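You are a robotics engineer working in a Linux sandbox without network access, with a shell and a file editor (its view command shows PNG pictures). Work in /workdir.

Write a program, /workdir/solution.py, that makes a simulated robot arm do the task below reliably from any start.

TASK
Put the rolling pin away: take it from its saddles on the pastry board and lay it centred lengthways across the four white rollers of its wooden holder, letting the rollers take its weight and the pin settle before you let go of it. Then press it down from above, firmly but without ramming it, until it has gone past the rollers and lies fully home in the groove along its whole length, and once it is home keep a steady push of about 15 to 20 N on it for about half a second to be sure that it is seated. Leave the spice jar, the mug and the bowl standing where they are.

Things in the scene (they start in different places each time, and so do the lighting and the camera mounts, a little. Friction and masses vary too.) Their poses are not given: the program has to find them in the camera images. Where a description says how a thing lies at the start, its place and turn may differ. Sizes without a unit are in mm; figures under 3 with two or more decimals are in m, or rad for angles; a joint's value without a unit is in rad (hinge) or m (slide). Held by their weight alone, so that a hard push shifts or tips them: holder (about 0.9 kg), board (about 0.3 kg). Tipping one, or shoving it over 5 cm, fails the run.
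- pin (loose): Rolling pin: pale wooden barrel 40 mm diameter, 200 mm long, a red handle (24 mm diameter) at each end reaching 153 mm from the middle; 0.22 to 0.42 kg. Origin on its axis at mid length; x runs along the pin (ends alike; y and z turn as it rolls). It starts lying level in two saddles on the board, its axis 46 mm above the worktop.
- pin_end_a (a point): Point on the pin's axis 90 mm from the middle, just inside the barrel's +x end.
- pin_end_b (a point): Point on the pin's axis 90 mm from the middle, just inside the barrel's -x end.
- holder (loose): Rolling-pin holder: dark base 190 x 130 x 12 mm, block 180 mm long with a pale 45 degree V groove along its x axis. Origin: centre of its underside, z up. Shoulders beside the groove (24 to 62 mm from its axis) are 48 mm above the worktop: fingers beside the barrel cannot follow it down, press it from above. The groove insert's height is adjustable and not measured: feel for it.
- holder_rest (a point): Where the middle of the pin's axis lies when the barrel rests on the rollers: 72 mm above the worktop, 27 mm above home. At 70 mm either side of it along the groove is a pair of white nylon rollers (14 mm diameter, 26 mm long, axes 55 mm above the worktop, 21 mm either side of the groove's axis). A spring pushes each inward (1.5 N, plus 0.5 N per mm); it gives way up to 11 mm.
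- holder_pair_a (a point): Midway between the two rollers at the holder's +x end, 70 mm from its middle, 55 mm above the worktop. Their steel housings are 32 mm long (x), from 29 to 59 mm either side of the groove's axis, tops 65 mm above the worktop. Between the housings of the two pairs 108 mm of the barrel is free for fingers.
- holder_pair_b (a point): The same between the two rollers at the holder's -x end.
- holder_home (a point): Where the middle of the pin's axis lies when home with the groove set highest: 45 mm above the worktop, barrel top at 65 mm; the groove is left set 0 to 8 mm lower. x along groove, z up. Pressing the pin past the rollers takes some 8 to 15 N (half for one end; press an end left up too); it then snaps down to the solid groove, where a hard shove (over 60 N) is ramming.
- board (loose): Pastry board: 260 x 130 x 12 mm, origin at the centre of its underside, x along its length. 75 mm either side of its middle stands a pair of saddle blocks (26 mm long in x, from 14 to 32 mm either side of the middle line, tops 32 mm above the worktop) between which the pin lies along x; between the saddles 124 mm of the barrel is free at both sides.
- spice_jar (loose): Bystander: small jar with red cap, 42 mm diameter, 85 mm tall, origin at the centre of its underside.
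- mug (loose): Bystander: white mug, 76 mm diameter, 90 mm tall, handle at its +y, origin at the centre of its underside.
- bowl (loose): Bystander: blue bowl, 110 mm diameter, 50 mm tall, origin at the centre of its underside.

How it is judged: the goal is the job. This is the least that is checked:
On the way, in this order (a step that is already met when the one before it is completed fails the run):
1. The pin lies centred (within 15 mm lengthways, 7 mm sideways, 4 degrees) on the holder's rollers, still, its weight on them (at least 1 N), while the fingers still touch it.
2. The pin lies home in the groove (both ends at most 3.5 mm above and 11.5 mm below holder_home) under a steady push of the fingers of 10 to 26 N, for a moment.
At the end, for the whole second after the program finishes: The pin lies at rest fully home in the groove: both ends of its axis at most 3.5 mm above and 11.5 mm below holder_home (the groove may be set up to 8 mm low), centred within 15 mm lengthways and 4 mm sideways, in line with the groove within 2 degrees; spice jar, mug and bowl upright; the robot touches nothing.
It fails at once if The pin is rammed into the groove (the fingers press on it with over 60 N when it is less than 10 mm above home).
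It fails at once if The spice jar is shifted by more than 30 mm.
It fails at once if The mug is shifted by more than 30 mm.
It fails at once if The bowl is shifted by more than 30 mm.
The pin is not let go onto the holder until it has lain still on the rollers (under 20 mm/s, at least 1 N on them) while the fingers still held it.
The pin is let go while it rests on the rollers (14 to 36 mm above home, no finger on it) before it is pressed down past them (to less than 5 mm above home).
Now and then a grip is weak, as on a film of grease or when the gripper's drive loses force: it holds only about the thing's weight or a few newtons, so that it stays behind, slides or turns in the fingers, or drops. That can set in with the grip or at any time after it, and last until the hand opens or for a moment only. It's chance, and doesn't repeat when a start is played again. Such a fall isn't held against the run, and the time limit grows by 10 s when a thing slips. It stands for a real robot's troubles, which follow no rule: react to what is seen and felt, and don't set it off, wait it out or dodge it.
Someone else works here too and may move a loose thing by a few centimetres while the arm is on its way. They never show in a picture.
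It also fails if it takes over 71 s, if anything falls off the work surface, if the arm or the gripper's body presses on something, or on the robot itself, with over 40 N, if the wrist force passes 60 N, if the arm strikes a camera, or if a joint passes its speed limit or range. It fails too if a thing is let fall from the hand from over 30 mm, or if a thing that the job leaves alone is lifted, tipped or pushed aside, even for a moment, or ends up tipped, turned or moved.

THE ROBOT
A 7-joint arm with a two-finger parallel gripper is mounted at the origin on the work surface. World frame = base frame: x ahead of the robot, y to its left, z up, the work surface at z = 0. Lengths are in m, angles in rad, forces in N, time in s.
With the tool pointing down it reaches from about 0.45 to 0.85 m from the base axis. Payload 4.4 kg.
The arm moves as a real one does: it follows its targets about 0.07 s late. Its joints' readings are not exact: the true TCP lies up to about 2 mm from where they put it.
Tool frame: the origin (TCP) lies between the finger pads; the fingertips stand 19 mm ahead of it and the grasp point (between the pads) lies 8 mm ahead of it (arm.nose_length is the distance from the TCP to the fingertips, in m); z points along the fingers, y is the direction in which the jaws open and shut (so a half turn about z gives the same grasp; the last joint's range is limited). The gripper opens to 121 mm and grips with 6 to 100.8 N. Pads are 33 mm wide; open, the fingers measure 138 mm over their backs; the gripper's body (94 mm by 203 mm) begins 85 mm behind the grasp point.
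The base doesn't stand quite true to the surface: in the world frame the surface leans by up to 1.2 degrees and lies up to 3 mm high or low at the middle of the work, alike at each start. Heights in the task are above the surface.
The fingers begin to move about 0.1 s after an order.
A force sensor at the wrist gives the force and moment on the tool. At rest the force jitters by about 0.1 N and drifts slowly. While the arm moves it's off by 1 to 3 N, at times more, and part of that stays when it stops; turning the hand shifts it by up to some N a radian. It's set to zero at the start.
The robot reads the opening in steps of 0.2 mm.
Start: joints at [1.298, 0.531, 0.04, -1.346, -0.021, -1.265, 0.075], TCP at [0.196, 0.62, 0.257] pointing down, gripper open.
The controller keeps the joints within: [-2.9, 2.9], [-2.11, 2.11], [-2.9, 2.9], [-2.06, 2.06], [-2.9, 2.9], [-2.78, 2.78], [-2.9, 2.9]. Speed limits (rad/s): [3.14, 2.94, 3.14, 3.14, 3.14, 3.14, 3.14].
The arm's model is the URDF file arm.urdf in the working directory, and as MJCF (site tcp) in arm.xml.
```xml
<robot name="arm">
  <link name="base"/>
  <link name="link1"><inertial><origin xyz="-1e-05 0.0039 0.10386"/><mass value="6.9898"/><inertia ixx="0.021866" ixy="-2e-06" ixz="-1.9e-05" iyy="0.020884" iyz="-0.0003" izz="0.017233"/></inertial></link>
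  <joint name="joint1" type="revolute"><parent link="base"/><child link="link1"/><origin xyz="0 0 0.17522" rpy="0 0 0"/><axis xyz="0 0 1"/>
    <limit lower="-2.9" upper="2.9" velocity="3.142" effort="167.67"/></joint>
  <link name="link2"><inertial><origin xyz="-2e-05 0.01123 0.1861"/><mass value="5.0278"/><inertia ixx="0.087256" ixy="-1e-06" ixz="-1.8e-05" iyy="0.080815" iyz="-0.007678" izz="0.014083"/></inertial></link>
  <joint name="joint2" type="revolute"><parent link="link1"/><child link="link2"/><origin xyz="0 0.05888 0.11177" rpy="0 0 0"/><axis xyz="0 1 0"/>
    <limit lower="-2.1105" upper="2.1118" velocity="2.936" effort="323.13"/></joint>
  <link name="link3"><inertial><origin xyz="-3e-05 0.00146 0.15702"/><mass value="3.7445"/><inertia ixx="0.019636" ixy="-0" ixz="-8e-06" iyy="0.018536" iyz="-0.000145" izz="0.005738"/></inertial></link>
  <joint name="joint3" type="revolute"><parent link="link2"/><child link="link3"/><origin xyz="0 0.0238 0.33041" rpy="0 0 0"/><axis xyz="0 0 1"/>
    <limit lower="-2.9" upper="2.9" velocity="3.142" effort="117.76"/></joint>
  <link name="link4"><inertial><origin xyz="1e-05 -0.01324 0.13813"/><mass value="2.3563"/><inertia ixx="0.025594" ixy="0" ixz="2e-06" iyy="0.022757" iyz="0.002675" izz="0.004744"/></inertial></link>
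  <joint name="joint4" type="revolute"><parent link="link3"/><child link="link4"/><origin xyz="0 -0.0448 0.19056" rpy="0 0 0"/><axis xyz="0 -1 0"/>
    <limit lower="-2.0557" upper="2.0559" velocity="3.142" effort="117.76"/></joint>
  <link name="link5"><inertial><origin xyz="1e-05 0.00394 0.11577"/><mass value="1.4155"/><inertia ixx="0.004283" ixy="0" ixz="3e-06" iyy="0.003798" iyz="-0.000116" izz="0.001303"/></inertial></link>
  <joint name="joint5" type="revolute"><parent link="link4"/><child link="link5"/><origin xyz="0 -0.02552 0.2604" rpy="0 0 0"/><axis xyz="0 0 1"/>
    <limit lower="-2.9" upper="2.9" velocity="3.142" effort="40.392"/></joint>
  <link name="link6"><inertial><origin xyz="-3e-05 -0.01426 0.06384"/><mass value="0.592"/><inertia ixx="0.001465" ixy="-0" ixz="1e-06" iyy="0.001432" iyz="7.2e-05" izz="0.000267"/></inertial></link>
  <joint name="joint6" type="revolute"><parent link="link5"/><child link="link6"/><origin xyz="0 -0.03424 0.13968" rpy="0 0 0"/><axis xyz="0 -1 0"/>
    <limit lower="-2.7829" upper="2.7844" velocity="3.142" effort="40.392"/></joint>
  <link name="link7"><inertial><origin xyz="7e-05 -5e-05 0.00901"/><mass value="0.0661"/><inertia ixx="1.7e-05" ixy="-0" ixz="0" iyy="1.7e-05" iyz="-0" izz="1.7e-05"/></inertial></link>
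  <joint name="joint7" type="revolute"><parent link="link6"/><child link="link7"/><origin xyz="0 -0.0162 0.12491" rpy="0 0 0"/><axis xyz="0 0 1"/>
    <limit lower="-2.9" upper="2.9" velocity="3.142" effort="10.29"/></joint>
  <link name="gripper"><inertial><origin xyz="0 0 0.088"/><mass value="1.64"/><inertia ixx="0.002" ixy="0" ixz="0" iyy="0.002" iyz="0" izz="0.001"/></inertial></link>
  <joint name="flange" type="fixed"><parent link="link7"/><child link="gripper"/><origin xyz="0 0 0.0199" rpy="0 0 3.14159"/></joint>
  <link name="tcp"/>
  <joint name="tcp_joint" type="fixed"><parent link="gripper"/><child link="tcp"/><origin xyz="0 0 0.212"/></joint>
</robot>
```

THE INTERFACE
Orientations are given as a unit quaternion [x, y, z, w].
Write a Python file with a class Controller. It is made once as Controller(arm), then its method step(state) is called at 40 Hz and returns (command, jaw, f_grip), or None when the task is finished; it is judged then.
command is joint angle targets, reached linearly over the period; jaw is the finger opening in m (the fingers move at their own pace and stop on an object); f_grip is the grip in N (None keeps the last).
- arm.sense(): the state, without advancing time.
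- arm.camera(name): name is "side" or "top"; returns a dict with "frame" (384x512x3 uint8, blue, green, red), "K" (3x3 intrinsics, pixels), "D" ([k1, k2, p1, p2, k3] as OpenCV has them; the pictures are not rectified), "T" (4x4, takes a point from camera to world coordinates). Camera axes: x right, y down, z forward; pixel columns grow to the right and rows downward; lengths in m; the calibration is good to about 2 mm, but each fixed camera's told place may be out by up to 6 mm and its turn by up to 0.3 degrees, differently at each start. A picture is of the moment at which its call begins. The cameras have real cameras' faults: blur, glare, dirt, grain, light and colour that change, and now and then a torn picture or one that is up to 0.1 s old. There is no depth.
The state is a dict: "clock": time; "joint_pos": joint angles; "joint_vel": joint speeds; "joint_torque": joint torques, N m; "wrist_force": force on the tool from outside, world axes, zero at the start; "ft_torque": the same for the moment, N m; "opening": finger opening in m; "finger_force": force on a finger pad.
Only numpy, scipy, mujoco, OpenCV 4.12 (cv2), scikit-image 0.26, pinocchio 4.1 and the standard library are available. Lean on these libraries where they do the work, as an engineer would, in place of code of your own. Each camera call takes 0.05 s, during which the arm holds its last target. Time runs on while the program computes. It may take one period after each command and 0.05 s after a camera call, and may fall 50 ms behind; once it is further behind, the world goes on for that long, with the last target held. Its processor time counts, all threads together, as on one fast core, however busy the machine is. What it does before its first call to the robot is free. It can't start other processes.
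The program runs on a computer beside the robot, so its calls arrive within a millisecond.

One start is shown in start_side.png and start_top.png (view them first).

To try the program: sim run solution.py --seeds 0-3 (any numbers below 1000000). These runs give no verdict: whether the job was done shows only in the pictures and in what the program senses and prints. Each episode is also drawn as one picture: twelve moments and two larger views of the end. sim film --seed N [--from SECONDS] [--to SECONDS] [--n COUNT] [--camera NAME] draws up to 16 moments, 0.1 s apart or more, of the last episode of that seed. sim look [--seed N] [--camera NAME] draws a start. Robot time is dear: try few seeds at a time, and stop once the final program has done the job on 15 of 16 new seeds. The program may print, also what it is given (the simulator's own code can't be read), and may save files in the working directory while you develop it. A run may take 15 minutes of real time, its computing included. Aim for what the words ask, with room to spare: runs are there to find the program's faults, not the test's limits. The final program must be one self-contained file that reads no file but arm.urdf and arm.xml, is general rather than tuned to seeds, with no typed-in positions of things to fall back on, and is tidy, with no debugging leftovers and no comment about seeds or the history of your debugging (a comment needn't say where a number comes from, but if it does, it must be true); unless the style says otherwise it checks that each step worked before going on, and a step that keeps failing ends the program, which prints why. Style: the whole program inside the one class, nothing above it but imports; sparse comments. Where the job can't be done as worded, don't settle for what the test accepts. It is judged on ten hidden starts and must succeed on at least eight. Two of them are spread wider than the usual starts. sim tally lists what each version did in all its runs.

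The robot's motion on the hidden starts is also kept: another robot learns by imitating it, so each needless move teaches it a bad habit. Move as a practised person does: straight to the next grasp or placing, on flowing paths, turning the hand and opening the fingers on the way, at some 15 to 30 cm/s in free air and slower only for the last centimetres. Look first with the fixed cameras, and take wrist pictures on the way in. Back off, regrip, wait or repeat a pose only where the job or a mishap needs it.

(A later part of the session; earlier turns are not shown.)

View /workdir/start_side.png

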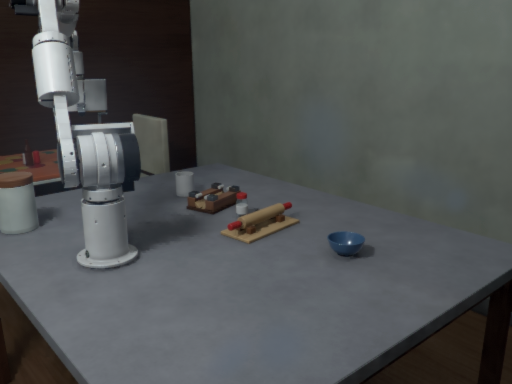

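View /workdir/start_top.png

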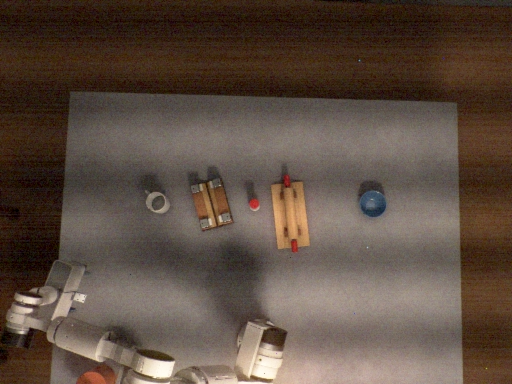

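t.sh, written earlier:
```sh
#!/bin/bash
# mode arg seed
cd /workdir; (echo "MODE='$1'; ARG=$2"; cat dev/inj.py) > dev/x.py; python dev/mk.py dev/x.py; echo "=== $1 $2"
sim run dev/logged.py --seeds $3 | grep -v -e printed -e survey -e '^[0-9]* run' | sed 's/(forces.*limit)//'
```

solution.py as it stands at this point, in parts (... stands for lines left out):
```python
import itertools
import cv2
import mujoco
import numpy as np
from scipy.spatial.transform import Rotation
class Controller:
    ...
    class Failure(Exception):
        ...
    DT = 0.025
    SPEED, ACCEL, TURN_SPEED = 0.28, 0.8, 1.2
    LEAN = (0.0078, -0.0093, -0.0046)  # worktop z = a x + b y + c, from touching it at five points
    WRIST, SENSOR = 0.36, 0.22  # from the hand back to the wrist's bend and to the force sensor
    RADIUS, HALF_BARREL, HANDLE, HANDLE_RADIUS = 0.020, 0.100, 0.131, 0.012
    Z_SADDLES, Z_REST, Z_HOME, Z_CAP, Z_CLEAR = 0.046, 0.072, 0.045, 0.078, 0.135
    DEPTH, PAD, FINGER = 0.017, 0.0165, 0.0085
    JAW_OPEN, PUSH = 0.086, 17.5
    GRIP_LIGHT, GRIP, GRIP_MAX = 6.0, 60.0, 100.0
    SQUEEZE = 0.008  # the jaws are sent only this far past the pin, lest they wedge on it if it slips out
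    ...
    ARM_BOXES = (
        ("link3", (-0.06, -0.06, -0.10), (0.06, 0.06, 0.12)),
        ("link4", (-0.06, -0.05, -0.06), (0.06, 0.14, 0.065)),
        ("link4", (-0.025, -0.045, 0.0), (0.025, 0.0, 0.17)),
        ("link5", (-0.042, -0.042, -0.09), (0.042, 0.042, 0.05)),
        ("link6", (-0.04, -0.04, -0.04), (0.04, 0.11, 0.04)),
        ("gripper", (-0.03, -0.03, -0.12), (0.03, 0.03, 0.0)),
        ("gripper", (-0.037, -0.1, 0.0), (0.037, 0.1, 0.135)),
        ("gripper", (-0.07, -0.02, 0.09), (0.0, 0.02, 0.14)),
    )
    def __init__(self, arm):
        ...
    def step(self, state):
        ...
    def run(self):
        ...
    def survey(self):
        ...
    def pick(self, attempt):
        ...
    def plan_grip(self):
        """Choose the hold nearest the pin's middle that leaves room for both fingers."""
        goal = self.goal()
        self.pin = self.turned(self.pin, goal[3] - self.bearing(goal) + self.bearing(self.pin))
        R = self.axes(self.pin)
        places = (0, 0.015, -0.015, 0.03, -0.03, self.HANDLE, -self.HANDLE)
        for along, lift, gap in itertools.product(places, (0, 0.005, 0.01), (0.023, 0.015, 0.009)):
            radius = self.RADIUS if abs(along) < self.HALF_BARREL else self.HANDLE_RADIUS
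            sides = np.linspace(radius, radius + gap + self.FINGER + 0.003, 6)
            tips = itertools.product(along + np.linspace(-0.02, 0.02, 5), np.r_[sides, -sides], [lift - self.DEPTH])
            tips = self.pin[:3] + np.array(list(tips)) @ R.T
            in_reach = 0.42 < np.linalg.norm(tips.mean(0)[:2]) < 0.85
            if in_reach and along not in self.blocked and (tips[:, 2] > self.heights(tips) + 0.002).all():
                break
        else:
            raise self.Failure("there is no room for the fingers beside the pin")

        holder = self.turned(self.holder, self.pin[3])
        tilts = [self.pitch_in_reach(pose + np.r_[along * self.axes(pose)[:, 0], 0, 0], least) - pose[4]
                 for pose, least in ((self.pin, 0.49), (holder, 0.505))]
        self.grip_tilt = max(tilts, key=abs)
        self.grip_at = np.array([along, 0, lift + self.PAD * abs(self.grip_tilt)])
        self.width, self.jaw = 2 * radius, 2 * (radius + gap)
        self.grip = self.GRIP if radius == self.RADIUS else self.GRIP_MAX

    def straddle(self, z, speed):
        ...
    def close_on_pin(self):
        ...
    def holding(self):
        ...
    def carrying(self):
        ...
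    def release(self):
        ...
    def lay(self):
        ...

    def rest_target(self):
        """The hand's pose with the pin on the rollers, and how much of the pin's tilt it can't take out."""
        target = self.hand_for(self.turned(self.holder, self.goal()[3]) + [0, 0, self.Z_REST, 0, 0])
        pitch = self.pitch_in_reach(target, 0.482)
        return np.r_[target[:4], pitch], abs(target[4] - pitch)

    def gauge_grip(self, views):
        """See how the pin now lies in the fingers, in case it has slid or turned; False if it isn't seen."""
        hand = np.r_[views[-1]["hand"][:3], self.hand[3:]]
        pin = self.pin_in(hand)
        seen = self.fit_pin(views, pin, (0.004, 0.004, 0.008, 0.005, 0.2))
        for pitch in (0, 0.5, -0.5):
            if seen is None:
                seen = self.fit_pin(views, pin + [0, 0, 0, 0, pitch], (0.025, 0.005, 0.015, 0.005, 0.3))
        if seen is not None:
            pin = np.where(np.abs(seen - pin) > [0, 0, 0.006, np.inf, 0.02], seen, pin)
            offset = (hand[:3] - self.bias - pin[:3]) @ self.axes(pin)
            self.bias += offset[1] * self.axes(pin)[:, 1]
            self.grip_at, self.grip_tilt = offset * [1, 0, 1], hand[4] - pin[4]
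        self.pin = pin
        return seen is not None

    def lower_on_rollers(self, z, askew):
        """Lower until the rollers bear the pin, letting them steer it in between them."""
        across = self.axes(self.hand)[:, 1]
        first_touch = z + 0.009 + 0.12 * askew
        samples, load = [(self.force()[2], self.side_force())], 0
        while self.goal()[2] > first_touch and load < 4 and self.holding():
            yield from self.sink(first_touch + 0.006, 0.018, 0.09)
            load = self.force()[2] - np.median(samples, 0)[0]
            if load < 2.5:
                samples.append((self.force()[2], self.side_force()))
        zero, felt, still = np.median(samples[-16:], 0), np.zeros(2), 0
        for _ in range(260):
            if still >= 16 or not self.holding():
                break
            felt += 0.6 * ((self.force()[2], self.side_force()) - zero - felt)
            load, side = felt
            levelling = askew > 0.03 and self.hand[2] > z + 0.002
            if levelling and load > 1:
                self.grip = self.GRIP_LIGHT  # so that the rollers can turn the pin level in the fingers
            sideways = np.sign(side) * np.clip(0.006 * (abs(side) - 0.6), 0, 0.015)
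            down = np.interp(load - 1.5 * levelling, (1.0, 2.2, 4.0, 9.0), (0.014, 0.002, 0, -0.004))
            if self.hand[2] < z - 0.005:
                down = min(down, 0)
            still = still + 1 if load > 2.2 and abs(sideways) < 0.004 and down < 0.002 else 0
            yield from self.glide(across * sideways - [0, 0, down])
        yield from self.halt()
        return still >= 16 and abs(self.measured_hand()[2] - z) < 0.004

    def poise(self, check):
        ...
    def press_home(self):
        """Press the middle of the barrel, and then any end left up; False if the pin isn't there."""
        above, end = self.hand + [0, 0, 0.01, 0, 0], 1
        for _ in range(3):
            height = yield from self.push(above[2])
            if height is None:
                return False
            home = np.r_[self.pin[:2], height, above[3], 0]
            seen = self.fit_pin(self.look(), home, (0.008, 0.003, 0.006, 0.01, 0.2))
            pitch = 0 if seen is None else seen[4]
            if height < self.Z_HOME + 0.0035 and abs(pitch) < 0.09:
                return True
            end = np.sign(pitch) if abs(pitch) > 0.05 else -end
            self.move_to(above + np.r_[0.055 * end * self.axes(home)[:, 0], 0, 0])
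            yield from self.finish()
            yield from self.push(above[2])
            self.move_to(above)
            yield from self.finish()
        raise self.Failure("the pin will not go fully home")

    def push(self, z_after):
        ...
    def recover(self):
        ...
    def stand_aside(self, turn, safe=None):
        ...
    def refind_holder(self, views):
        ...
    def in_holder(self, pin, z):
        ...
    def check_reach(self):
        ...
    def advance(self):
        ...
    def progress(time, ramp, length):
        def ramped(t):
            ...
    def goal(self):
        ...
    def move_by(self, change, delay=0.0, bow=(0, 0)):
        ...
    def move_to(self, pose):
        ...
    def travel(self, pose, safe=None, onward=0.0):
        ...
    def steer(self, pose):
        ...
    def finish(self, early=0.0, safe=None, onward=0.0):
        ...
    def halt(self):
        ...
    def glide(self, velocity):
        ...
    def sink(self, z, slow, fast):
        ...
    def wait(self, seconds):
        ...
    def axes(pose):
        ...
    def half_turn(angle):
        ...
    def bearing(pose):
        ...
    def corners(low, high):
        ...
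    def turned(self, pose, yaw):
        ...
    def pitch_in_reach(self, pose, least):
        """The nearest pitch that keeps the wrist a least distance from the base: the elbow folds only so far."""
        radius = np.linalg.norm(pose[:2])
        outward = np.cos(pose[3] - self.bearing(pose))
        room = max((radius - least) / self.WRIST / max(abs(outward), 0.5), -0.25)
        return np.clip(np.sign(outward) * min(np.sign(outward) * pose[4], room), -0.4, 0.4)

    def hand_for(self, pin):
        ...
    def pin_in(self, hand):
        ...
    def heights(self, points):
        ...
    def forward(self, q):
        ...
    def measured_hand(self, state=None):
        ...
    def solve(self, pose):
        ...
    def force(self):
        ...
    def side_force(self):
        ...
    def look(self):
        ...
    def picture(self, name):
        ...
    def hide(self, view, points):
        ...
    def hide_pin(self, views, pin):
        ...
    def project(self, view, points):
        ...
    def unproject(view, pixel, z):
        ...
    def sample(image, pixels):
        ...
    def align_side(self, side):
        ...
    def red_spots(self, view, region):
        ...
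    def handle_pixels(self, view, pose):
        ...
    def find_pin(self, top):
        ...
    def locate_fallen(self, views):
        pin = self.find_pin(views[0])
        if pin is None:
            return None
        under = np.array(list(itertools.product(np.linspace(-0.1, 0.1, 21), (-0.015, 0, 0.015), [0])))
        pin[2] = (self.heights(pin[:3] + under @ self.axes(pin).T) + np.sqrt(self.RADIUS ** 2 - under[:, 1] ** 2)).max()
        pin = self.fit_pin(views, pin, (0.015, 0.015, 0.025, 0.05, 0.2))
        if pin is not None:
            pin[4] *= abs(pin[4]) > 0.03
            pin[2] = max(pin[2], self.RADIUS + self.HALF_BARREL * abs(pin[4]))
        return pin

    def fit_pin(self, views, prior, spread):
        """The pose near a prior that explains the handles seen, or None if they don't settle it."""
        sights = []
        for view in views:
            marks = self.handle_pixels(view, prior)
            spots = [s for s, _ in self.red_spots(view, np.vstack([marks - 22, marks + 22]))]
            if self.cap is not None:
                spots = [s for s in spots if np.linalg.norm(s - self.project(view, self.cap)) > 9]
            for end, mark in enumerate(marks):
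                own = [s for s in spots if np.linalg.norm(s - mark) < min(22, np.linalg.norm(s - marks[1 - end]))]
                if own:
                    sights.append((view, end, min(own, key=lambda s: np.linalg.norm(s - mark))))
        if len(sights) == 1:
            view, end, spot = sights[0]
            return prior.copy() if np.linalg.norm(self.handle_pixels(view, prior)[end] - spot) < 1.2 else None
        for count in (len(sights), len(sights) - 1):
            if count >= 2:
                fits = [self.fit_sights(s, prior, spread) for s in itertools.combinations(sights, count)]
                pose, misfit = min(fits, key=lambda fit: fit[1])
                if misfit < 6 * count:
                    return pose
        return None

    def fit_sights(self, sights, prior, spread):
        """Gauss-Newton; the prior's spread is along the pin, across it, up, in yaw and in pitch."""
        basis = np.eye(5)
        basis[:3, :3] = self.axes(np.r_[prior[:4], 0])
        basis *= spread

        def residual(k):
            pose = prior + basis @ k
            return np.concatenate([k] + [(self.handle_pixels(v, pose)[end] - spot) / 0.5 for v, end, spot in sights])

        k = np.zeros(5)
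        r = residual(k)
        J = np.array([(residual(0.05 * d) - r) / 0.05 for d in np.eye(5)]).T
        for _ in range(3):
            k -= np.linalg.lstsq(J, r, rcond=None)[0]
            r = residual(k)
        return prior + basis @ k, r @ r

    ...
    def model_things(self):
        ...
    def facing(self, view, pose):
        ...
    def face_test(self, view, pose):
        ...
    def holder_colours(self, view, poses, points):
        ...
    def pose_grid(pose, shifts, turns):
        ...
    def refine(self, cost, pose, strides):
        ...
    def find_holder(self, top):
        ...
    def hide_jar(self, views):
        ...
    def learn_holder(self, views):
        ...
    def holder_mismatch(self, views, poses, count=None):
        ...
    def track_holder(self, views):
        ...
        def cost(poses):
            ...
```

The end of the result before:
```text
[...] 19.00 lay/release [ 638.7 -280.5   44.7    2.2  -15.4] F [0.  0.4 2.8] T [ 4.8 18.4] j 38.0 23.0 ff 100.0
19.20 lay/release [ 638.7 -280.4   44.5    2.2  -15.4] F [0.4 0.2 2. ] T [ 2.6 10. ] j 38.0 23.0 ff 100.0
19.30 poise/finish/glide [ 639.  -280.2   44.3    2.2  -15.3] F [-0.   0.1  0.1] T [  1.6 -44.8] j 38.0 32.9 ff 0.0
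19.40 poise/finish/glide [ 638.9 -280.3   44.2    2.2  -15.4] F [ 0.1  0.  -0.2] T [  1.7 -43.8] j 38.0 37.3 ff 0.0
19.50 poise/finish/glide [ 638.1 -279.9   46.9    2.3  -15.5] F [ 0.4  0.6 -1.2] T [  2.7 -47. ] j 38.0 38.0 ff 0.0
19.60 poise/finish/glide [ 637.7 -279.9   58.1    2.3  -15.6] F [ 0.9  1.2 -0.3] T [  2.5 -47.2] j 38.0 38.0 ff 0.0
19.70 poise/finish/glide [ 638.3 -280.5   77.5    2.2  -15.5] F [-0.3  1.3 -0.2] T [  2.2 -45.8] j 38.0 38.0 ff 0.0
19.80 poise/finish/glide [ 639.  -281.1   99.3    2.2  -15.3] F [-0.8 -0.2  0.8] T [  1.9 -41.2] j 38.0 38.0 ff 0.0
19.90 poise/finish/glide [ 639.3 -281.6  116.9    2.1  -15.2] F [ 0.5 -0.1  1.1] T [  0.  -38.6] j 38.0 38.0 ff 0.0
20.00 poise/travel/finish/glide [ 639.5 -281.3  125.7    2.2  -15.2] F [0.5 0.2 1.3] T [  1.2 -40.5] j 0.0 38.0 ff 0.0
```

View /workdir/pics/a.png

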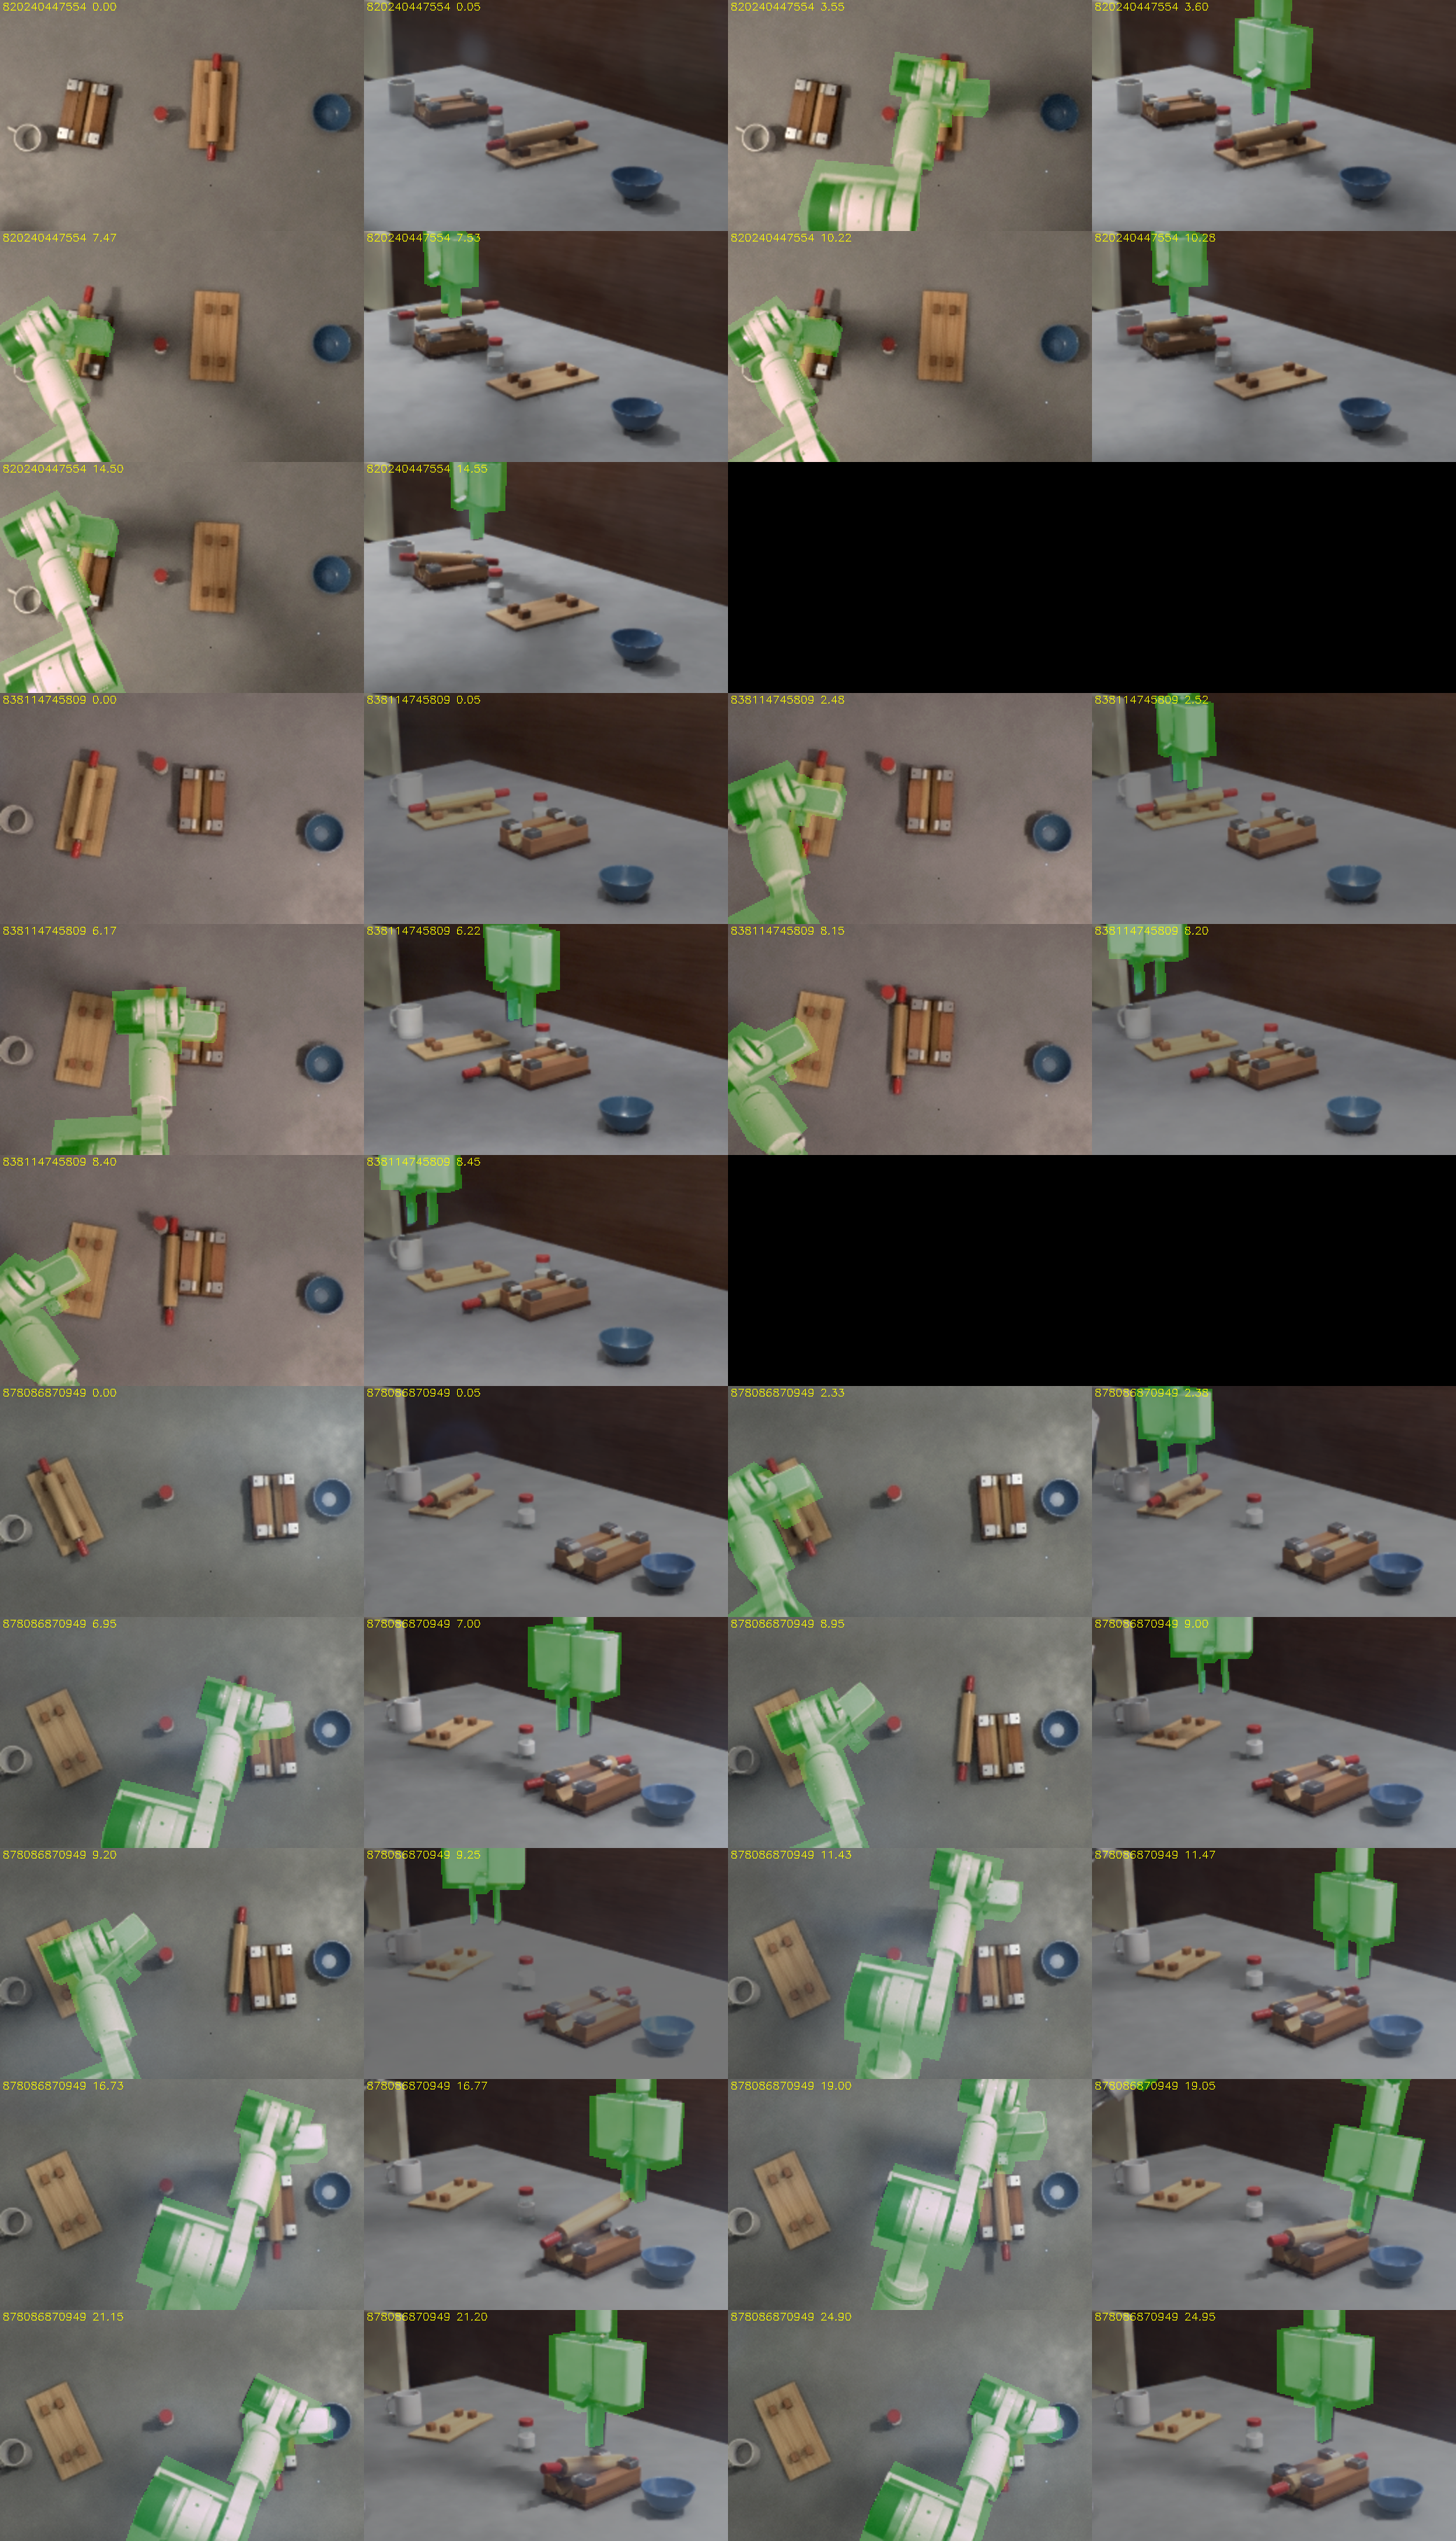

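```bash
cd /workdir; python - <<'E'
s=open('solution.py').read()
def rep(a,b):
    global s
    assert s.count(a)==1,a
    s=s.replace(a,b)
def between(a,b,new):
    global s
    i=s.index(a); j=s.index(b,i); s=s[:i]+new+s[j:]
between("    def gauge_grip","    def lower_on_rollers",'''    def gauge_grip(self, views):
        """See how the pin now lies in the fingers, in case it has slid or turned; False if it isn't seen."""
        hand, pivot = np.r_[views[-1]["hand"][:3], self.hand[3:]], self.grip_at[0]
        pin = self.pin_in(hand)
        seen = self.fit_pin(views, pin, (0.004, 0.004, 0.008, 0.005, 0.2), pivot)
        for turn in (0, 0.5, -0.5):
            if seen is None:
                turned = pin + [0, 0, -pivot * turn, 0, turn]
                seen = self.fit_pin(views, turned, (0.025, 0.005, 0.015, 0.005, 0.3), pivot)
        if seen is not None:
            along, across, up = (hand[:3] - self.bias - seen[:3]) @ self.axes(seen)
            self.bias += across * self.axes(seen)[:, 1]
            self.grip_at[0] = along
            if abs(up - self.grip_at[2]) > 0.006:
                self.grip_at[2] = up
            if abs(seen[4] - pin[4]) > 0.02:
                self.grip_tilt = hand[4] - seen[4]
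        self.pin = self.pin_in(hand)
        return seen is not None

''')
rep("def fit_pin(self, views, prior, spread):","def fit_pin(self, views, prior, spread, pivot=0.0, trust_one=False):")
rep("""        if len(sights) == 1:
            view, end, spot = sights[0]
            return prior.copy() if np.linalg.norm(self.handle_pixels(view, prior)[end] - spot) < 1.2 else None
        for count in (len(sights), len(sights) - 1):
            if count >= 2:
                fits = [self.fit_sights(s, prior, spread) for s""","""        if len(sights) == 1 and not trust_one:
            view, end, spot = sights[0]
            return prior.copy() if np.linalg.norm(self.handle_pixels(view, prior)[end] - spot) < 1.2 else None
        for count in (len(sights), len(sights) - 1):
            if count >= 2 or count == len(sights) == 1:
                fits = [self.fit_sights(s, prior, spread, pivot) for s""")
rep('''    def fit_sights(self, sights, prior, spread):
        """Gauss-Newton; the prior's spread is along the pin, across it, up, in yaw and in pitch."""
''','''    def fit_sights(self, sights, prior, spread, pivot):
        """Gauss-Newton. The prior's spread is along, across, up, in yaw, and in pitch about a pivot on the axis."""
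''')
rep("        basis *= spread\n","        basis[2, 4] = -pivot\n        basis *= spread\n")
rep("home, (0.008, 0.003, 0.006, 0.01, 0.2))","home, (0.008, 0.003, 0.005, 0.01, 0.2), trust_one=True)")
rep("0.42 < np.linalg.norm(tips","0.385 < np.linalg.norm(tips")
rep("max(abs(outward), 0.5), -0.25)","max(abs(outward), 0.5), -0.3)")
rep("""        pin[2] = (self.heights(pin[:3] + under @ self.axes(pin).T) + np.sqrt(self.RADIUS ** 2 - under[:, 1] ** 2)).max()
        pin = self.fit_pin(views, pin, (0.015, 0.015, 0.025, 0.05, 0.2))
        if pin is not None:
            pin[4] *= abs(pin[4]) > 0.03
            pin[2] = max(pin[2], self.RADIUS + self.HALF_BARREL * abs(pin[4]))
""","""        below = self.heights(pin[:3] + under @ self.axes(pin).T)
        pin[2] = lying = (below + np.sqrt(self.RADIUS ** 2 - under[:, 1] ** 2)).max()
        pin = self.fit_pin(views, pin, (0.015, 0.015, 0.025, 0.05, 0.2))
        if pin is not None:
            if abs(pin[2] - lying) < 0.006 and abs(pin[4]) < 0.05:
                pin[2], pin[4] = lying, 0
            pin[2] = max(pin[2], self.RADIUS + self.HALF_BARREL * abs(pin[4]))
""")
open('solution.py','w').write(s)
E
dev/t.sh end 0 106; dev/t.sh mid 0.17 104;  dev/t.sh mid 0.42 102
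```

```text
=== end 0
seed 106: ran (25.0 s)
  peaks : {'wrist_N': 20.32, 'joint_speed': 0.2}
    /workdir/data/r_1799222948551077839.pkl
    3.55 fit_pin [ 0.2  0.   0.1  0.1 -0. ]
    3.55 track_holder True [0. 0. 0. 0. 0.] [0.052 0.052]
    5.30 close_on_pin True bias [0.4 4.4 0. ] at [0. 0. 0.] tilt 0.00
    7.47 fit_pin [0.6 0.6 1.3 0.  0.5]
    7.47 track_holder True [0. 0. 0. 0. 0.] [0.16 0.16]
    9.45 lower_on_rollers True z 71.6 vs 72.0; rel [ 0.  0. 72.]
    10.22 fit_pin [ 0.7 -1.5  0.5  0.8  0. ]
    14.50 push 0.0462327414939549
    14.50 fit_pin [ -1.4   0.5   1.3  -0.  -16. ]
    19.32 push 0.044195257850795394
    23.60 push 0.044221813579133754
    23.60 fit_pin [ 1.6 -0.7  1.5  0.1  0.4]
    23.60 press_home True
seed 106 drawn, picture: /workdir/pics/film_54_106.png
=== mid 0.17
seed 104: ran (24.82 s)
  peaks : {'wrist_N': 17.84, 'joint_speed': 0.4}
    /workdir/data/r_1799222975088352500.pkl
    2.48 fit_pin [ 0.7 -0.1  0.1 -0.  -0. ]
    2.48 track_holder True [0. 0. 0. 0. 0.] [0.009 0.009]
    4.22 close_on_pin True bias [-0.2 -1.3  0. ] at [0. 0. 0.] tilt 0.00
    5.42 INJECT mid
    6.17 fit_pin None
    8.15 fit_pin [ 3.2  0.3 -4.6  0.  -2.1]
    8.40 fit_pin [ 3.1  0.3 -4.2  0.  -2. ]
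    8.40 track_holder True [0. 0. 0. 0. 0.] [0.026 0.026]
    8.40 recover [528.4   7.9  20.   -2.4   0. ]
    10.30 fit_pin [-1.8  0.3  0.  -0.2 -0. ]
    10.30 track_holder True [0. 0. 0. 0. 0.] [0.026 0.026]
    14.30 close_on_pin True bias [-0.2 -1.3  0. ] at [-131.     0.     4.2] tilt -0.26
    15.53 fit_pin [ 2.2 -0.7 -0.6 -0.  -0.3]
    15.53 track_holder True [0. 0. 0. 0. 0.] [0.053 0.053]
    17.90 lower_on_rollers True z 75.6 vs 76.2; rel [-0.2 -1.7 71.5]
    19.80 fit_pin [-1.9 -0.4 -1.  -0.7  0.1]
    23.43 push 0.040330278886963195
    23.43 fit_pin [ 1.5 -1.2  1.6 -0.7  0.5]
    23.43 press_home True
seed 104 drawn, picture: /workdir/pics/film_55_104.png
=== mid 0.42
seed 102: ran (25.85 s)
  peaks : {'wrist_N': 20.72, 'joint_speed': 0.22}; upsets: ['holder was moved 26 mm at 6.1 s']
    /workdir/data/r_1799222998529144066.pkl
    2.33 fit_pin [ 0.2  0.1  0.3 -0.   0. ]
    2.33 track_holder True [0. 0. 0. 0. 0.] [0.024 0.024]
    4.10 close_on_pin True bias [ 1.8 -4.1  0. ] at [0. 0. 0.] tilt 0.00
    6.20 INJECT mid
    6.95 fit_pin None
    8.95 fit_pin [ 3.8 -2.9  1.  -0.2  0.5]
    9.20 fit_pin [ 3.7 -2.9 -2.1 -0.5  0.9]
    9.35 track_holder True [-24.   7.   0.   0.   0.] [0.604 0.007]
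    9.35 recover [ 563.2 -185.8   20.    -7.1    0. ]
    11.43 fit_pin [ 0.  -0.7  0.4  0.1  0.1]
    11.43 track_holder True [0. 0. 0. 0. 0.] [0.081 0.081]
    15.47 close_on_pin True bias [ 1.8 -4.1  0. ] at [131.   0.   0.] tilt 0.00
    16.73 fit_pin [-0.4  0.2  1.2 -0.  -0.5]
    16.73 track_holder True [0. 0. 0. 0. 0.] [0.113 0.113]
    18.73 lower_on_rollers True z 71.3 vs 72.0; rel [ 0.  -0.  71.1]
    20.50 fit_pin [ 2.2 -0.4  0.2 -0.2  0.5]
    24.45 push 0.0396528284343589
    24.45 fit_pin [ 2.2 -0.6  2.  -0.4  1.3]
    24.45 press_home True
seed 102 drawn, picture: /workdir/pics/film_56_102.png
```

```bash
cd /workdir; sed -n 1,480p solution.py; awk 'length>120{print FILENAME": "FNR": "length}' solution.py; wc -l solution.py
```

```text
import itertools

import cv2
import mujoco
import numpy as np
from scipy.spatial.transform import Rotation


class Controller:
    """Lays the rolling pin on its holder's rollers and presses it home.

    A pose is [x, y, z, yaw, pitch] in the worktop's frame. The hand's pose is that of the point
    DEPTH behind its fingertips. The job is a generator that yields once per control period.
    """

    class Failure(Exception):
        pass

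    DT = 0.025
    SPEED, ACCEL, TURN_SPEED = 0.28, 0.8, 1.2
    LEAN = (0.0078, -0.0093, -0.0046)  # worktop z = a x + b y + c, from touching it at five points
    WRIST, SENSOR = 0.36, 0.22  # from the hand back to the wrist's bend and to the force sensor

    RADIUS, HALF_BARREL, HANDLE, HANDLE_RADIUS = 0.020, 0.100, 0.131, 0.012
    Z_SADDLES, Z_REST, Z_HOME, Z_CAP, Z_CLEAR = 0.046, 0.072, 0.045, 0.078, 0.135
    DEPTH, PAD, FINGER = 0.017, 0.0165, 0.0085
    JAW_OPEN, PUSH = 0.086, 17.5
    GRIP_LIGHT, GRIP, GRIP_MAX = 6.0, 60.0, 100.0
    SQUEEZE = 0.008  # the jaws are sent only this far past the pin, lest they wedge on it if it slips out

    # Boxes (body, lower corner, upper corner) round the parts of the arm that hide things.
    ARM_BOXES = (
        ("link3", (-0.06, -0.06, -0.10), (0.06, 0.06, 0.12)),
        ("link4", (-0.06, -0.05, -0.06), (0.06, 0.14, 0.065)),
        ("link4", (-0.025, -0.045, 0.0), (0.025, 0.0, 0.17)),
        ("link5", (-0.042, -0.042, -0.09), (0.042, 0.042, 0.05)),
        ("link6", (-0.04, -0.04, -0.04), (0.04, 0.11, 0.04)),
        ("gripper", (-0.03, -0.03, -0.12), (0.03, 0.03, 0.0)),
        ("gripper", (-0.037, -0.1, 0.0), (0.037, 0.1, 0.135)),
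        ("gripper", (-0.07, -0.02, 0.09), (0.0, 0.02, 0.14)),
    )

    def __init__(self, arm):
        self.arm = arm
        self.model = mujoco.MjModel.from_xml_path("arm.xml")
        self.data = mujoco.MjData(self.model)
        a, b, c = self.LEAN
        self.table_R, self.table_p = Rotation.from_rotvec([b, -a, 0]).as_matrix(), np.array([0, 0, c])
        self.reach = arm.nose_length - self.DEPTH

        self.job = self.state = self.q = self.hand = None
        self.moves, self.pace, self.velocity = [], 1.0, np.zeros(3)
        self.jaw, self.grip = self.JAW_OPEN, self.GRIP
        self.grip_at, self.grip_tilt, self.width = np.zeros(3), 0.0, 2 * self.RADIUS  # in the pin's frame
        self.blocked, self.lifted = [], False

        self.pin = self.holder = self.board = self.cap = None
        self.bias = np.zeros(3)  # where the hand finds a thing, less where the top camera sees it
        self.side_shift = np.zeros((4, 2))  # pixels, affine in space; aligns the side camera to the top one
        self.looks = {}
        x, y = np.meshgrid(np.arange(0.2, 0.95, 0.005), np.arange(-0.65, 0.65, 0.005), indexing="ij")
        self.area = np.stack([x, y, np.full_like(x, 0.05)], -1)
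        self.model_things()

    def step(self, state):
        self.state = state
        if self.job is None:
            self.q = np.array(state["joint_pos"], float)
            self.hand = self.measured_hand()
            self.job = self.run()
        try:
            next(self.job)
        except StopIteration:
            return None
        self.advance()
        self.q = self.solve(self.hand)
        return self.q.copy(), self.jaw, self.grip

    # ---- the job ----

    def run(self):
        try:
            yield from self.survey()
            laid = False
            for attempt in range(6):
                sunk = self.in_holder(self.pin, self.Z_HOME - 0.004)
                if sunk:
                    print("The pin has gone past the rollers already; seating it as it lies.")
                if sunk or (laid and self.in_holder(self.pin, self.Z_REST)):
                    ready = yield from self.poise(check=False)
                else:
                    laid = (yield from self.pick(attempt)) and (yield from self.lay())
                    ready = laid and (yield from self.poise(check=True))
                if ready and (yield from self.press_home()):
                    return
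                yield from self.recover()
            raise self.Failure("the pin is still not home after six tries")
        except self.Failure as why:
            print("Giving up:", why)
            yield from self.halt()

    def survey(self):
        for _ in range(8):
            top, side = self.look()
            self.pin = self.find_pin(top)
            self.holder = None if self.pin is None else (yield from self.find_holder(top))
            if self.holder is not None:
                self.board = self.pin * [1, 1, 0, 1, 0]
                self.align_side(side)
                self.learn_holder([top, side])
                return
            yield from self.wait(0.2)
        raise self.Failure("the pin or the holder is not to be seen")

    def pick(self, attempt):
        in_saddles = np.linalg.norm(self.pin[:3] - self.board[:3] - [0, 0, self.Z_SADDLES]) < 0.008
        self.plan_grip()
        yield from self.travel(self.hand_for(self.pin) + [0, 0, 0.068, 0, 0], onward=0.04)

        views = self.look()
        seen = self.fit_pin(views, self.pin, (0.03, 0.03, 0.001, 0.2, 0.005))
        if seen is None and attempt == 0:
            return False
        if seen is not None and (np.linalg.norm((seen - self.pin)[:2]) > 0.01 or abs(seen[3] - self.pin[3]) > 0.05):
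            if not in_saddles:
                return False
            self.pin, self.board = seen, seen * [1, 1, 0, 1, 0]
        self.hide_pin(views, self.pin)
        yield from self.track_holder(views)
        self.plan_grip()
        target = self.hand_for(self.pin)
        yield from self.steer(target)

        if not (yield from self.straddle(target[2], 0.12 if in_saddles and seen is not None else 0.02)):
            self.blocked.append(self.grip_at[0])
            return False
        self.check_reach()
        self.lifted = True
        for _ in range(2):
            if (yield from self.close_on_pin()):
                return True
            yield from self.release()
        return False

    def plan_grip(self):
        """Choose the hold nearest the pin's middle that leaves room for both fingers."""
        goal = self.goal()
        self.pin = self.turned(self.pin, goal[3] - self.bearing(goal) + self.bearing(self.pin))
        R = self.axes(self.pin)
        places = (0, 0.015, -0.015, 0.03, -0.03, self.HANDLE, -self.HANDLE)
        for along, lift, gap in itertools.product(places, (0, 0.005, 0.01), (0.023, 0.015, 0.009)):
            radius = self.RADIUS if abs(along) < self.HALF_BARREL else self.HANDLE_RADIUS
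            sides = np.linspace(radius, radius + gap + self.FINGER + 0.003, 6)
            tips = itertools.product(along + np.linspace(-0.02, 0.02, 5), np.r_[sides, -sides], [lift - self.DEPTH])
            tips = self.pin[:3] + np.array(list(tips)) @ R.T
            in_reach = 0.385 < np.linalg.norm(tips.mean(0)[:2]) < 0.85
            if in_reach and along not in self.blocked and (tips[:, 2] > self.heights(tips) + 0.002).all():
                break
        else:
            raise self.Failure("there is no room for the fingers beside the pin")

        holder = self.turned(self.holder, self.pin[3])
        tilts = [self.pitch_in_reach(pose + np.r_[along * self.axes(pose)[:, 0], 0, 0], least) - pose[4]
                 for pose, least in ((self.pin, 0.49), (holder, 0.505))]
        self.grip_tilt = max(tilts, key=abs)
        self.grip_at = np.array([along, 0, lift + self.PAD * abs(self.grip_tilt)])
        self.width, self.jaw = 2 * radius, 2 * (radius + gap)
        self.grip = self.GRIP if radius == self.RADIUS else self.GRIP_MAX

    def straddle(self, z, speed):
        """Bring the open fingers down beside the pin; False if they meet something on the way."""
        zero = self.force()
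        while self.goal()[2] > z:
            if (self.force() - zero)[2] > 6:
                self.velocity[:] = 0
                self.hand[2] = self.measured_hand()[2] + 0.002
                self.grip_at[2] += self.hand[2] - z
                deep_enough = self.grip_at[2] < 0.011
                self.move_by([0, 0, 0 if deep_enough else 0.03, 0, 0])
                yield from self.finish()
                return deep_enough
            if self.goal()[2] < z + 0.008:
                self.jaw = min(self.jaw, self.width + 0.036)
            yield from self.sink(z + 0.0005, 0.01, speed)
        yield from self.halt()
        return True

    def close_on_pin(self):
        """Close slowly; the first finger to touch tells how far the hand must step to centre itself."""
        across = self.axes(self.hand)[:, 1]
        zero, start, offset = self.side_force(), self.hand[:3].copy(), None
        for _ in range(60):
            if self.state["opening"] < self.width + 0.001 or self.state["finger_force"] > 5:
                break
            if offset is None and self.state["finger_force"] > 0.15 and abs(self.side_force() - zero) > 0.25:
                offset = np.sign(self.side_force() - zero) * (self.state["opening"] - self.width + 0.001) / 2
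                self.bias += offset * across
            left = 0 if offset is None else abs(offset) - 0.002 - abs((self.hand[:3] - start) @ across)
            self.jaw = max(self.jaw - 0.05 * self.DT, self.width - self.SQUEEZE)
            yield from self.glide(across * np.sign(offset or 0) * np.clip(left / 0.06, 0, 0.03))
        self.jaw = self.width - self.SQUEEZE
        for _ in range(20):
            yield from self.glide(np.zeros(3))
            if self.state["finger_force"] > 0.7 * self.grip and not self.velocity.any():
                return self.holding()
        return False

    def holding(self):
        return 0.0015 - self.SQUEEZE < self.state["opening"] - self.width < 0.005

    def carrying(self):
        """Grip harder if the pads' force fades; False once the pin is gone."""
        if self.state["finger_force"] < 0.5 * self.grip:
            self.grip = self.GRIP_MAX
        return self.holding()

    def release(self):
        self.jaw = max(self.width, self.state["opening"]) + 0.014
        for _ in range(20):
            yield
            if self.state["opening"] > self.width + 0.003:
                return
        raise self.Failure("the fingers don't open")

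    def lay(self):
        for attempt in range(4):
            if not (yield from self.travel(self.rest_target()[0] + [0, 0, 0.052, 0, 0], self.carrying, 0.04)):
                return False
            views = self.look()
            sure = self.gauge_grip(views) and attempt == 0
            self.hide_pin(views, self.pin)
            if not (yield from self.track_holder(views)) and attempt == 0:
                if not (yield from self.stand_aside(0.6, self.carrying)):
                    return False
                yield from self.refind_holder(self.look())
                continue
            target, askew = self.rest_target()
            yield from self.steer(target)
            settled = yield from self.lower_on_rollers(target[2], askew if sure else max(askew, 0.3))
            if not self.holding():
                return False
            self.check_reach()
            if settled:
                self.grip_tilt = self.hand[4]
            if settled or (self.gauge_grip(self.look()) and self.in_holder(self.pin, self.Z_REST)):
                across = self.axes(self.hand)[:, 1]
                self.bias += across * ((self.pin_in(self.hand) - self.holder)[:3] @ across)
                self.pin = self.pin_in(self.hand)
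                yield from self.release()
                return True
            self.grip = self.GRIP_MAX
        raise self.Failure("the pin will not settle on the rollers")

    def rest_target(self):
        """The hand's pose with the pin on the rollers, and how much of the pin's tilt it can't take out."""
        target = self.hand_for(self.turned(self.holder, self.goal()[3]) + [0, 0, self.Z_REST, 0, 0])
        pitch = self.pitch_in_reach(target, 0.482)
        return np.r_[target[:4], pitch], abs(target[4] - pitch)

    def gauge_grip(self, views):
        """See how the pin now lies in the fingers, in case it has slid or turned; False if it isn't seen."""
        hand, pivot = np.r_[views[-1]["hand"][:3], self.hand[3:]], self.grip_at[0]
        pin = self.pin_in(hand)
        seen = self.fit_pin(views, pin, (0.004, 0.004, 0.008, 0.005, 0.2), pivot)
        for turn in (0, 0.5, -0.5):
            if seen is None:
                turned = pin + [0, 0, -pivot * turn, 0, turn]
                seen = self.fit_pin(views, turned, (0.025, 0.005, 0.015, 0.005, 0.3), pivot)
        if seen is not None:
            along, across, up = (hand[:3] - self.bias - seen[:3]) @ self.axes(seen)
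            self.bias += across * self.axes(seen)[:, 1]
            self.grip_at[0] = along
            if abs(up - self.grip_at[2]) > 0.006:
                self.grip_at[2] = up
            if abs(seen[4] - pin[4]) > 0.02:
                self.grip_tilt = hand[4] - seen[4]
        self.pin = self.pin_in(hand)
        return seen is not None

    def lower_on_rollers(self, z, askew):
        """Lower until the rollers bear the pin, letting them steer it in between them."""
        across = self.axes(self.hand)[:, 1]
        first_touch = z + 0.009 + 0.12 * askew
        samples, load = [(self.force()[2], self.side_force())], 0
        while self.goal()[2] > first_touch and load < 4 and self.holding():
            yield from self.sink(first_touch + 0.006, 0.018, 0.09)
            load = self.force()[2] - np.median(samples, 0)[0]
            if load < 2.5:
                samples.append((self.force()[2], self.side_force()))
        zero, felt, still = np.median(samples[-16:], 0), np.zeros(2), 0
        for _ in range(260):
            if still >= 16 or not self.holding():
                break
            felt += 0.6 * ((self.force()[2], self.side_force()) - zero - felt)
            load, side = felt
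            levelling = askew > 0.03 and self.hand[2] > z + 0.002
            if levelling and load > 1:
                self.grip = self.GRIP_LIGHT  # so that the rollers can turn the pin level in the fingers
            sideways = np.sign(side) * np.clip(0.006 * (abs(side) - 0.6), 0, 0.015)
            down = np.interp(load - 1.5 * levelling, (1.0, 2.2, 4.0, 9.0), (0.014, 0.002, 0, -0.004))
            if self.hand[2] < z - 0.005:
                down = min(down, 0)
            still = still + 1 if load > 2.2 and abs(sideways) < 0.004 and down < 0.002 else 0
            yield from self.glide(across * sideways - [0, 0, down])
        yield from self.halt()
        return still >= 16 and abs(self.measured_hand()[2] - z) < 0.004

    def poise(self, check):
        """Bring the shut fingers over the middle of the pin; False if it is seen to lie badly."""
        rest = self.turned(self.pin, self.goal()[3]) * [1, 1, 0, 1, 0] + [0, 0, self.Z_REST, 0, 0]
        self.grip_tilt = self.pitch_in_reach(rest, 0.482)
        self.grip_at = np.array([0, 0, self.RADIUS + self.DEPTH + self.PAD * abs(self.grip_tilt)])
        above = self.hand_for(rest) + [0, 0, 0.007, 0, 0]
        if np.linalg.norm((above - self.goal()) * [1, 1, 0, 0.1, 0.1]) > 0.02:
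            self.move_by([0, 0, max(above[2] + 0.01 - self.goal()[2], 0), 0, 0])
            yield from self.finish(0.15)
            self.jaw = 0.0
            yield from self.travel(above)
        else:
            self.move_to(above)
            while self.hand[2] < above[2] - 0.010:
                yield
            self.jaw = 0.0
        yield from self.finish()
        seen = self.fit_pin(self.look(), rest, (0.015, 0.006, 0.008, 0.03, 0.1)) if check else None
        return seen is None or self.in_holder(seen, self.Z_REST)

    def press_home(self):
        """Press the middle of the barrel, and then any end left up; False if the pin isn't there."""
        above, end = self.hand + [0, 0, 0.01, 0, 0], 1
        for _ in range(3):
            height = yield from self.push(above[2])
            if height is None:
                return False
            home = np.r_[self.pin[:2], height, above[3], 0]
            seen = self.fit_pin(self.look(), home, (0.008, 0.003, 0.005, 0.01, 0.2), trust_one=True)
            pitch = 0 if seen is None else seen[4]
            if height < self.Z_HOME + 0.0035 and abs(pitch) < 0.09:
                return True
            end = np.sign(pitch) if abs(pitch) > 0.05 else -end
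            self.move_to(above + np.r_[0.055 * end * self.axes(home)[:, 0], 0, 0])
            yield from self.finish()
            yield from self.push(above[2])
            self.move_to(above)
            yield from self.finish()
        raise self.Failure("the pin will not go fully home")

    def push(self, z_after):
        """Press until the pin has borne a steady push, then rise; returns its height, None if it wasn't felt."""
        tips, zero, samples, steady = self.grip_at[2], self.force()[2], [], 0
        for _ in range(360):
            height = self.measured_hand()[2] - tips
            if height > self.Z_REST + 0.002:
                samples.append(self.force()[2])
                zero = np.median(samples)
            load = self.force()[2] - zero
            steady = steady + 1 if abs(load - self.PUSH) < 2 else 0
            if steady >= 24 or height < self.Z_HOME - 0.014:
                self.move_by([0, 0, z_after - self.hand[2], 0, 0])
                yield from self.finish()
                return height if steady else None
            if height > self.Z_HOME + 0.006 and load < self.PUSH - 2:
                yield from self.sink(self.Z_HOME + tips + 0.003, 0.01, 0.03)
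            else:
                yield from self.glide([0, 0, -0.01 if load < 3 else 0.0004 * (load - self.PUSH)])
        raise self.Failure("the push on the pin does not steady")

    def recover(self):
        """Get the hand free, and find where the pin has come to rest."""
        yield from self.halt()
        self.jaw = max(self.jaw, 0.056)
        yield from self.wait(0.25)
        for pose in (self.board + [0, 0, self.Z_SADDLES, 0, 0], self.holder + [0, 0, self.Z_REST, 0, 0]):
            if np.linalg.norm((pose - self.hand)[:2]) < 0.1:
                seen = self.fit_pin(self.look(), pose, (0.01, 0.005, 0.005, 0.03, 0.03))
                if seen is not None and (np.abs(seen - pose) < [0.008, 0.008, 0.005, 0.04, 0.04]).all():
                    self.pin = seen * [1, 1, 0, 1, 0] + pose * [0, 0, 1, 0, 0]
                    return

        for turn in (0.6, 0.6):
            yield from self.stand_aside(turn)
            before, misses = None, 0
            for _ in range(25):
                views = self.look()
                seen = self.locate_fallen(views)
                if seen is not None and before is not None and np.linalg.norm((seen - before)[:3]) < 0.003:
                    if np.linalg.norm((seen - self.pin)[:2]) > 0.02:
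                        self.blocked = []
                    self.pin = seen
                    if not self.lifted:
                        self.board = seen * [1, 1, 0, 1, 0]
                        self.pin = self.board + [0, 0, self.Z_SADDLES, 0, 0]
                    self.hide_pin(views, seen)
                    yield from self.refind_holder(views)
                    return
                before, misses = seen, misses + (seen is None)
                if misses > 2:
                    break
                yield from self.wait(0.15)
        raise self.Failure("the pin is not to be seen at rest")

    def stand_aside(self, turn, safe=None):
        """Swing to the left, out of the top camera's way."""
        goal = self.goal()
        bearing = self.bearing(goal)
        aside = min(bearing + turn, 1.3)
        pose = np.r_[0.56 * np.cos(aside), 0.56 * np.sin(aside), 0.17, goal[3] + aside - bearing, goal[4]]
        arrived = yield from self.travel(pose, safe)
        yield from self.halt()
        return arrived

    def refind_holder(self, views):
        if not (yield from self.track_holder(views)):
            self.holder = yield from self.find_holder(views[0])
            if self.holder is None:
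                raise self.Failure("the holder is not to be seen")
            self.learn_holder(views)

    def in_holder(self, pin, z):
        offset = (pin[:3] - self.holder[:3]) @ self.axes(self.holder) - [0, 0, z]
        errors = np.abs(np.r_[offset, self.half_turn(pin[3] - self.holder[3]), pin[4]])
        return (errors < [0.012, 0.010, 0.009, 0.07, 0.07]).all()

    def check_reach(self):
        if np.linalg.norm((self.measured_hand() - self.hand)[:3]) > 0.008:
            raise self.Failure("the arm can't reach where it has to")

    # ---- motion ----

    def advance(self):
        """Moves overlap and add to the gliding velocity, so that corners are rounded."""
        self.hand[:3] += self.velocity * self.DT
        for move in self.moves:
            move["time"] += self.pace * self.DT
            done = self.progress(move["time"], move["ramp"], move["length"])
            self.hand += (done - move["done"]) * move["change"]
            self.hand[:2] += 4 * (done * (1 - done) - move["done"] * (1 - move["done"])) * move["bow"]
            move["done"] = done
        self.moves = [move for move in self.moves if move["time"] < move["length"]]

    @staticmethod
    def progress(time, ramp, length):
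        def ramped(t):
            t = max(t, 0)
            return t - ramp / 2 if t > ramp else (t - ramp / np.pi * np.sin(np.pi * t / ramp)) / 2
        return (ramped(time) - ramped(time - length + ramp)) / (length - ramp)

    def goal(self):
        return self.hand + sum((1 - move["done"]) * move["change"] for move in self.moves)

    def move_by(self, change, delay=0.0, bow=(0, 0)):
        """Start a move after a delay; returns how long from now it will end."""
        distance = max(np.linalg.norm(change[:3]), np.abs(change[3:]).max() * self.SPEED / self.TURN_SPEED)
        ramp = max(0.15, np.pi / 2 * min(self.SPEED, np.sqrt(2 / np.pi * distance * self.ACCEL)) / self.ACCEL)
        length = ramp + max(ramp, distance / self.SPEED)
        self.moves.append({"change": np.array(change, float), "bow": np.array(bow), "time": -delay,
                           "ramp": ramp, "length": length, "done": 0.0})
        return delay + length

    def move_to(self, pose):
        self.move_by(pose - self.goal())

    def travel(self, pose, safe=None, onward=0.0):
        """Go to a pose over the top of everything on the worktop; False if the check fails on the way."""
        start = self.goal()
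        change = pose - start
        near = np.linalg.norm(change[:2]) < 0.03 and abs(change[3]) < 0.2
        level = pose[2] if near else max(self.Z_CLEAR, pose[2])
        rise, drop, delay = max(level - start[2], 0), level - pose[2], 0
        if rise:
            delay = max(self.move_by([0, 0, rise, 0, change[4]]) - 0.5, min(4 * rise, 0.25))
            change[4] = 0
        change[2] += drop - rise
        middle = start[:2] + change[:2] / 2
        radius = np.linalg.norm(middle)
        end = self.move_by(change, delay, middle / radius * (0 if near else max(0.5 - radius, 0)))
        self.move_by([0, 0, -drop, 0, 0], end - 0.4)
        return (yield from self.finish(0.3, safe)) and (yield from self.finish(0.06, safe, onward))

    def steer(self, pose):
solution.py: 561: 125
solution.py: 895: 127
943 solution.py
```

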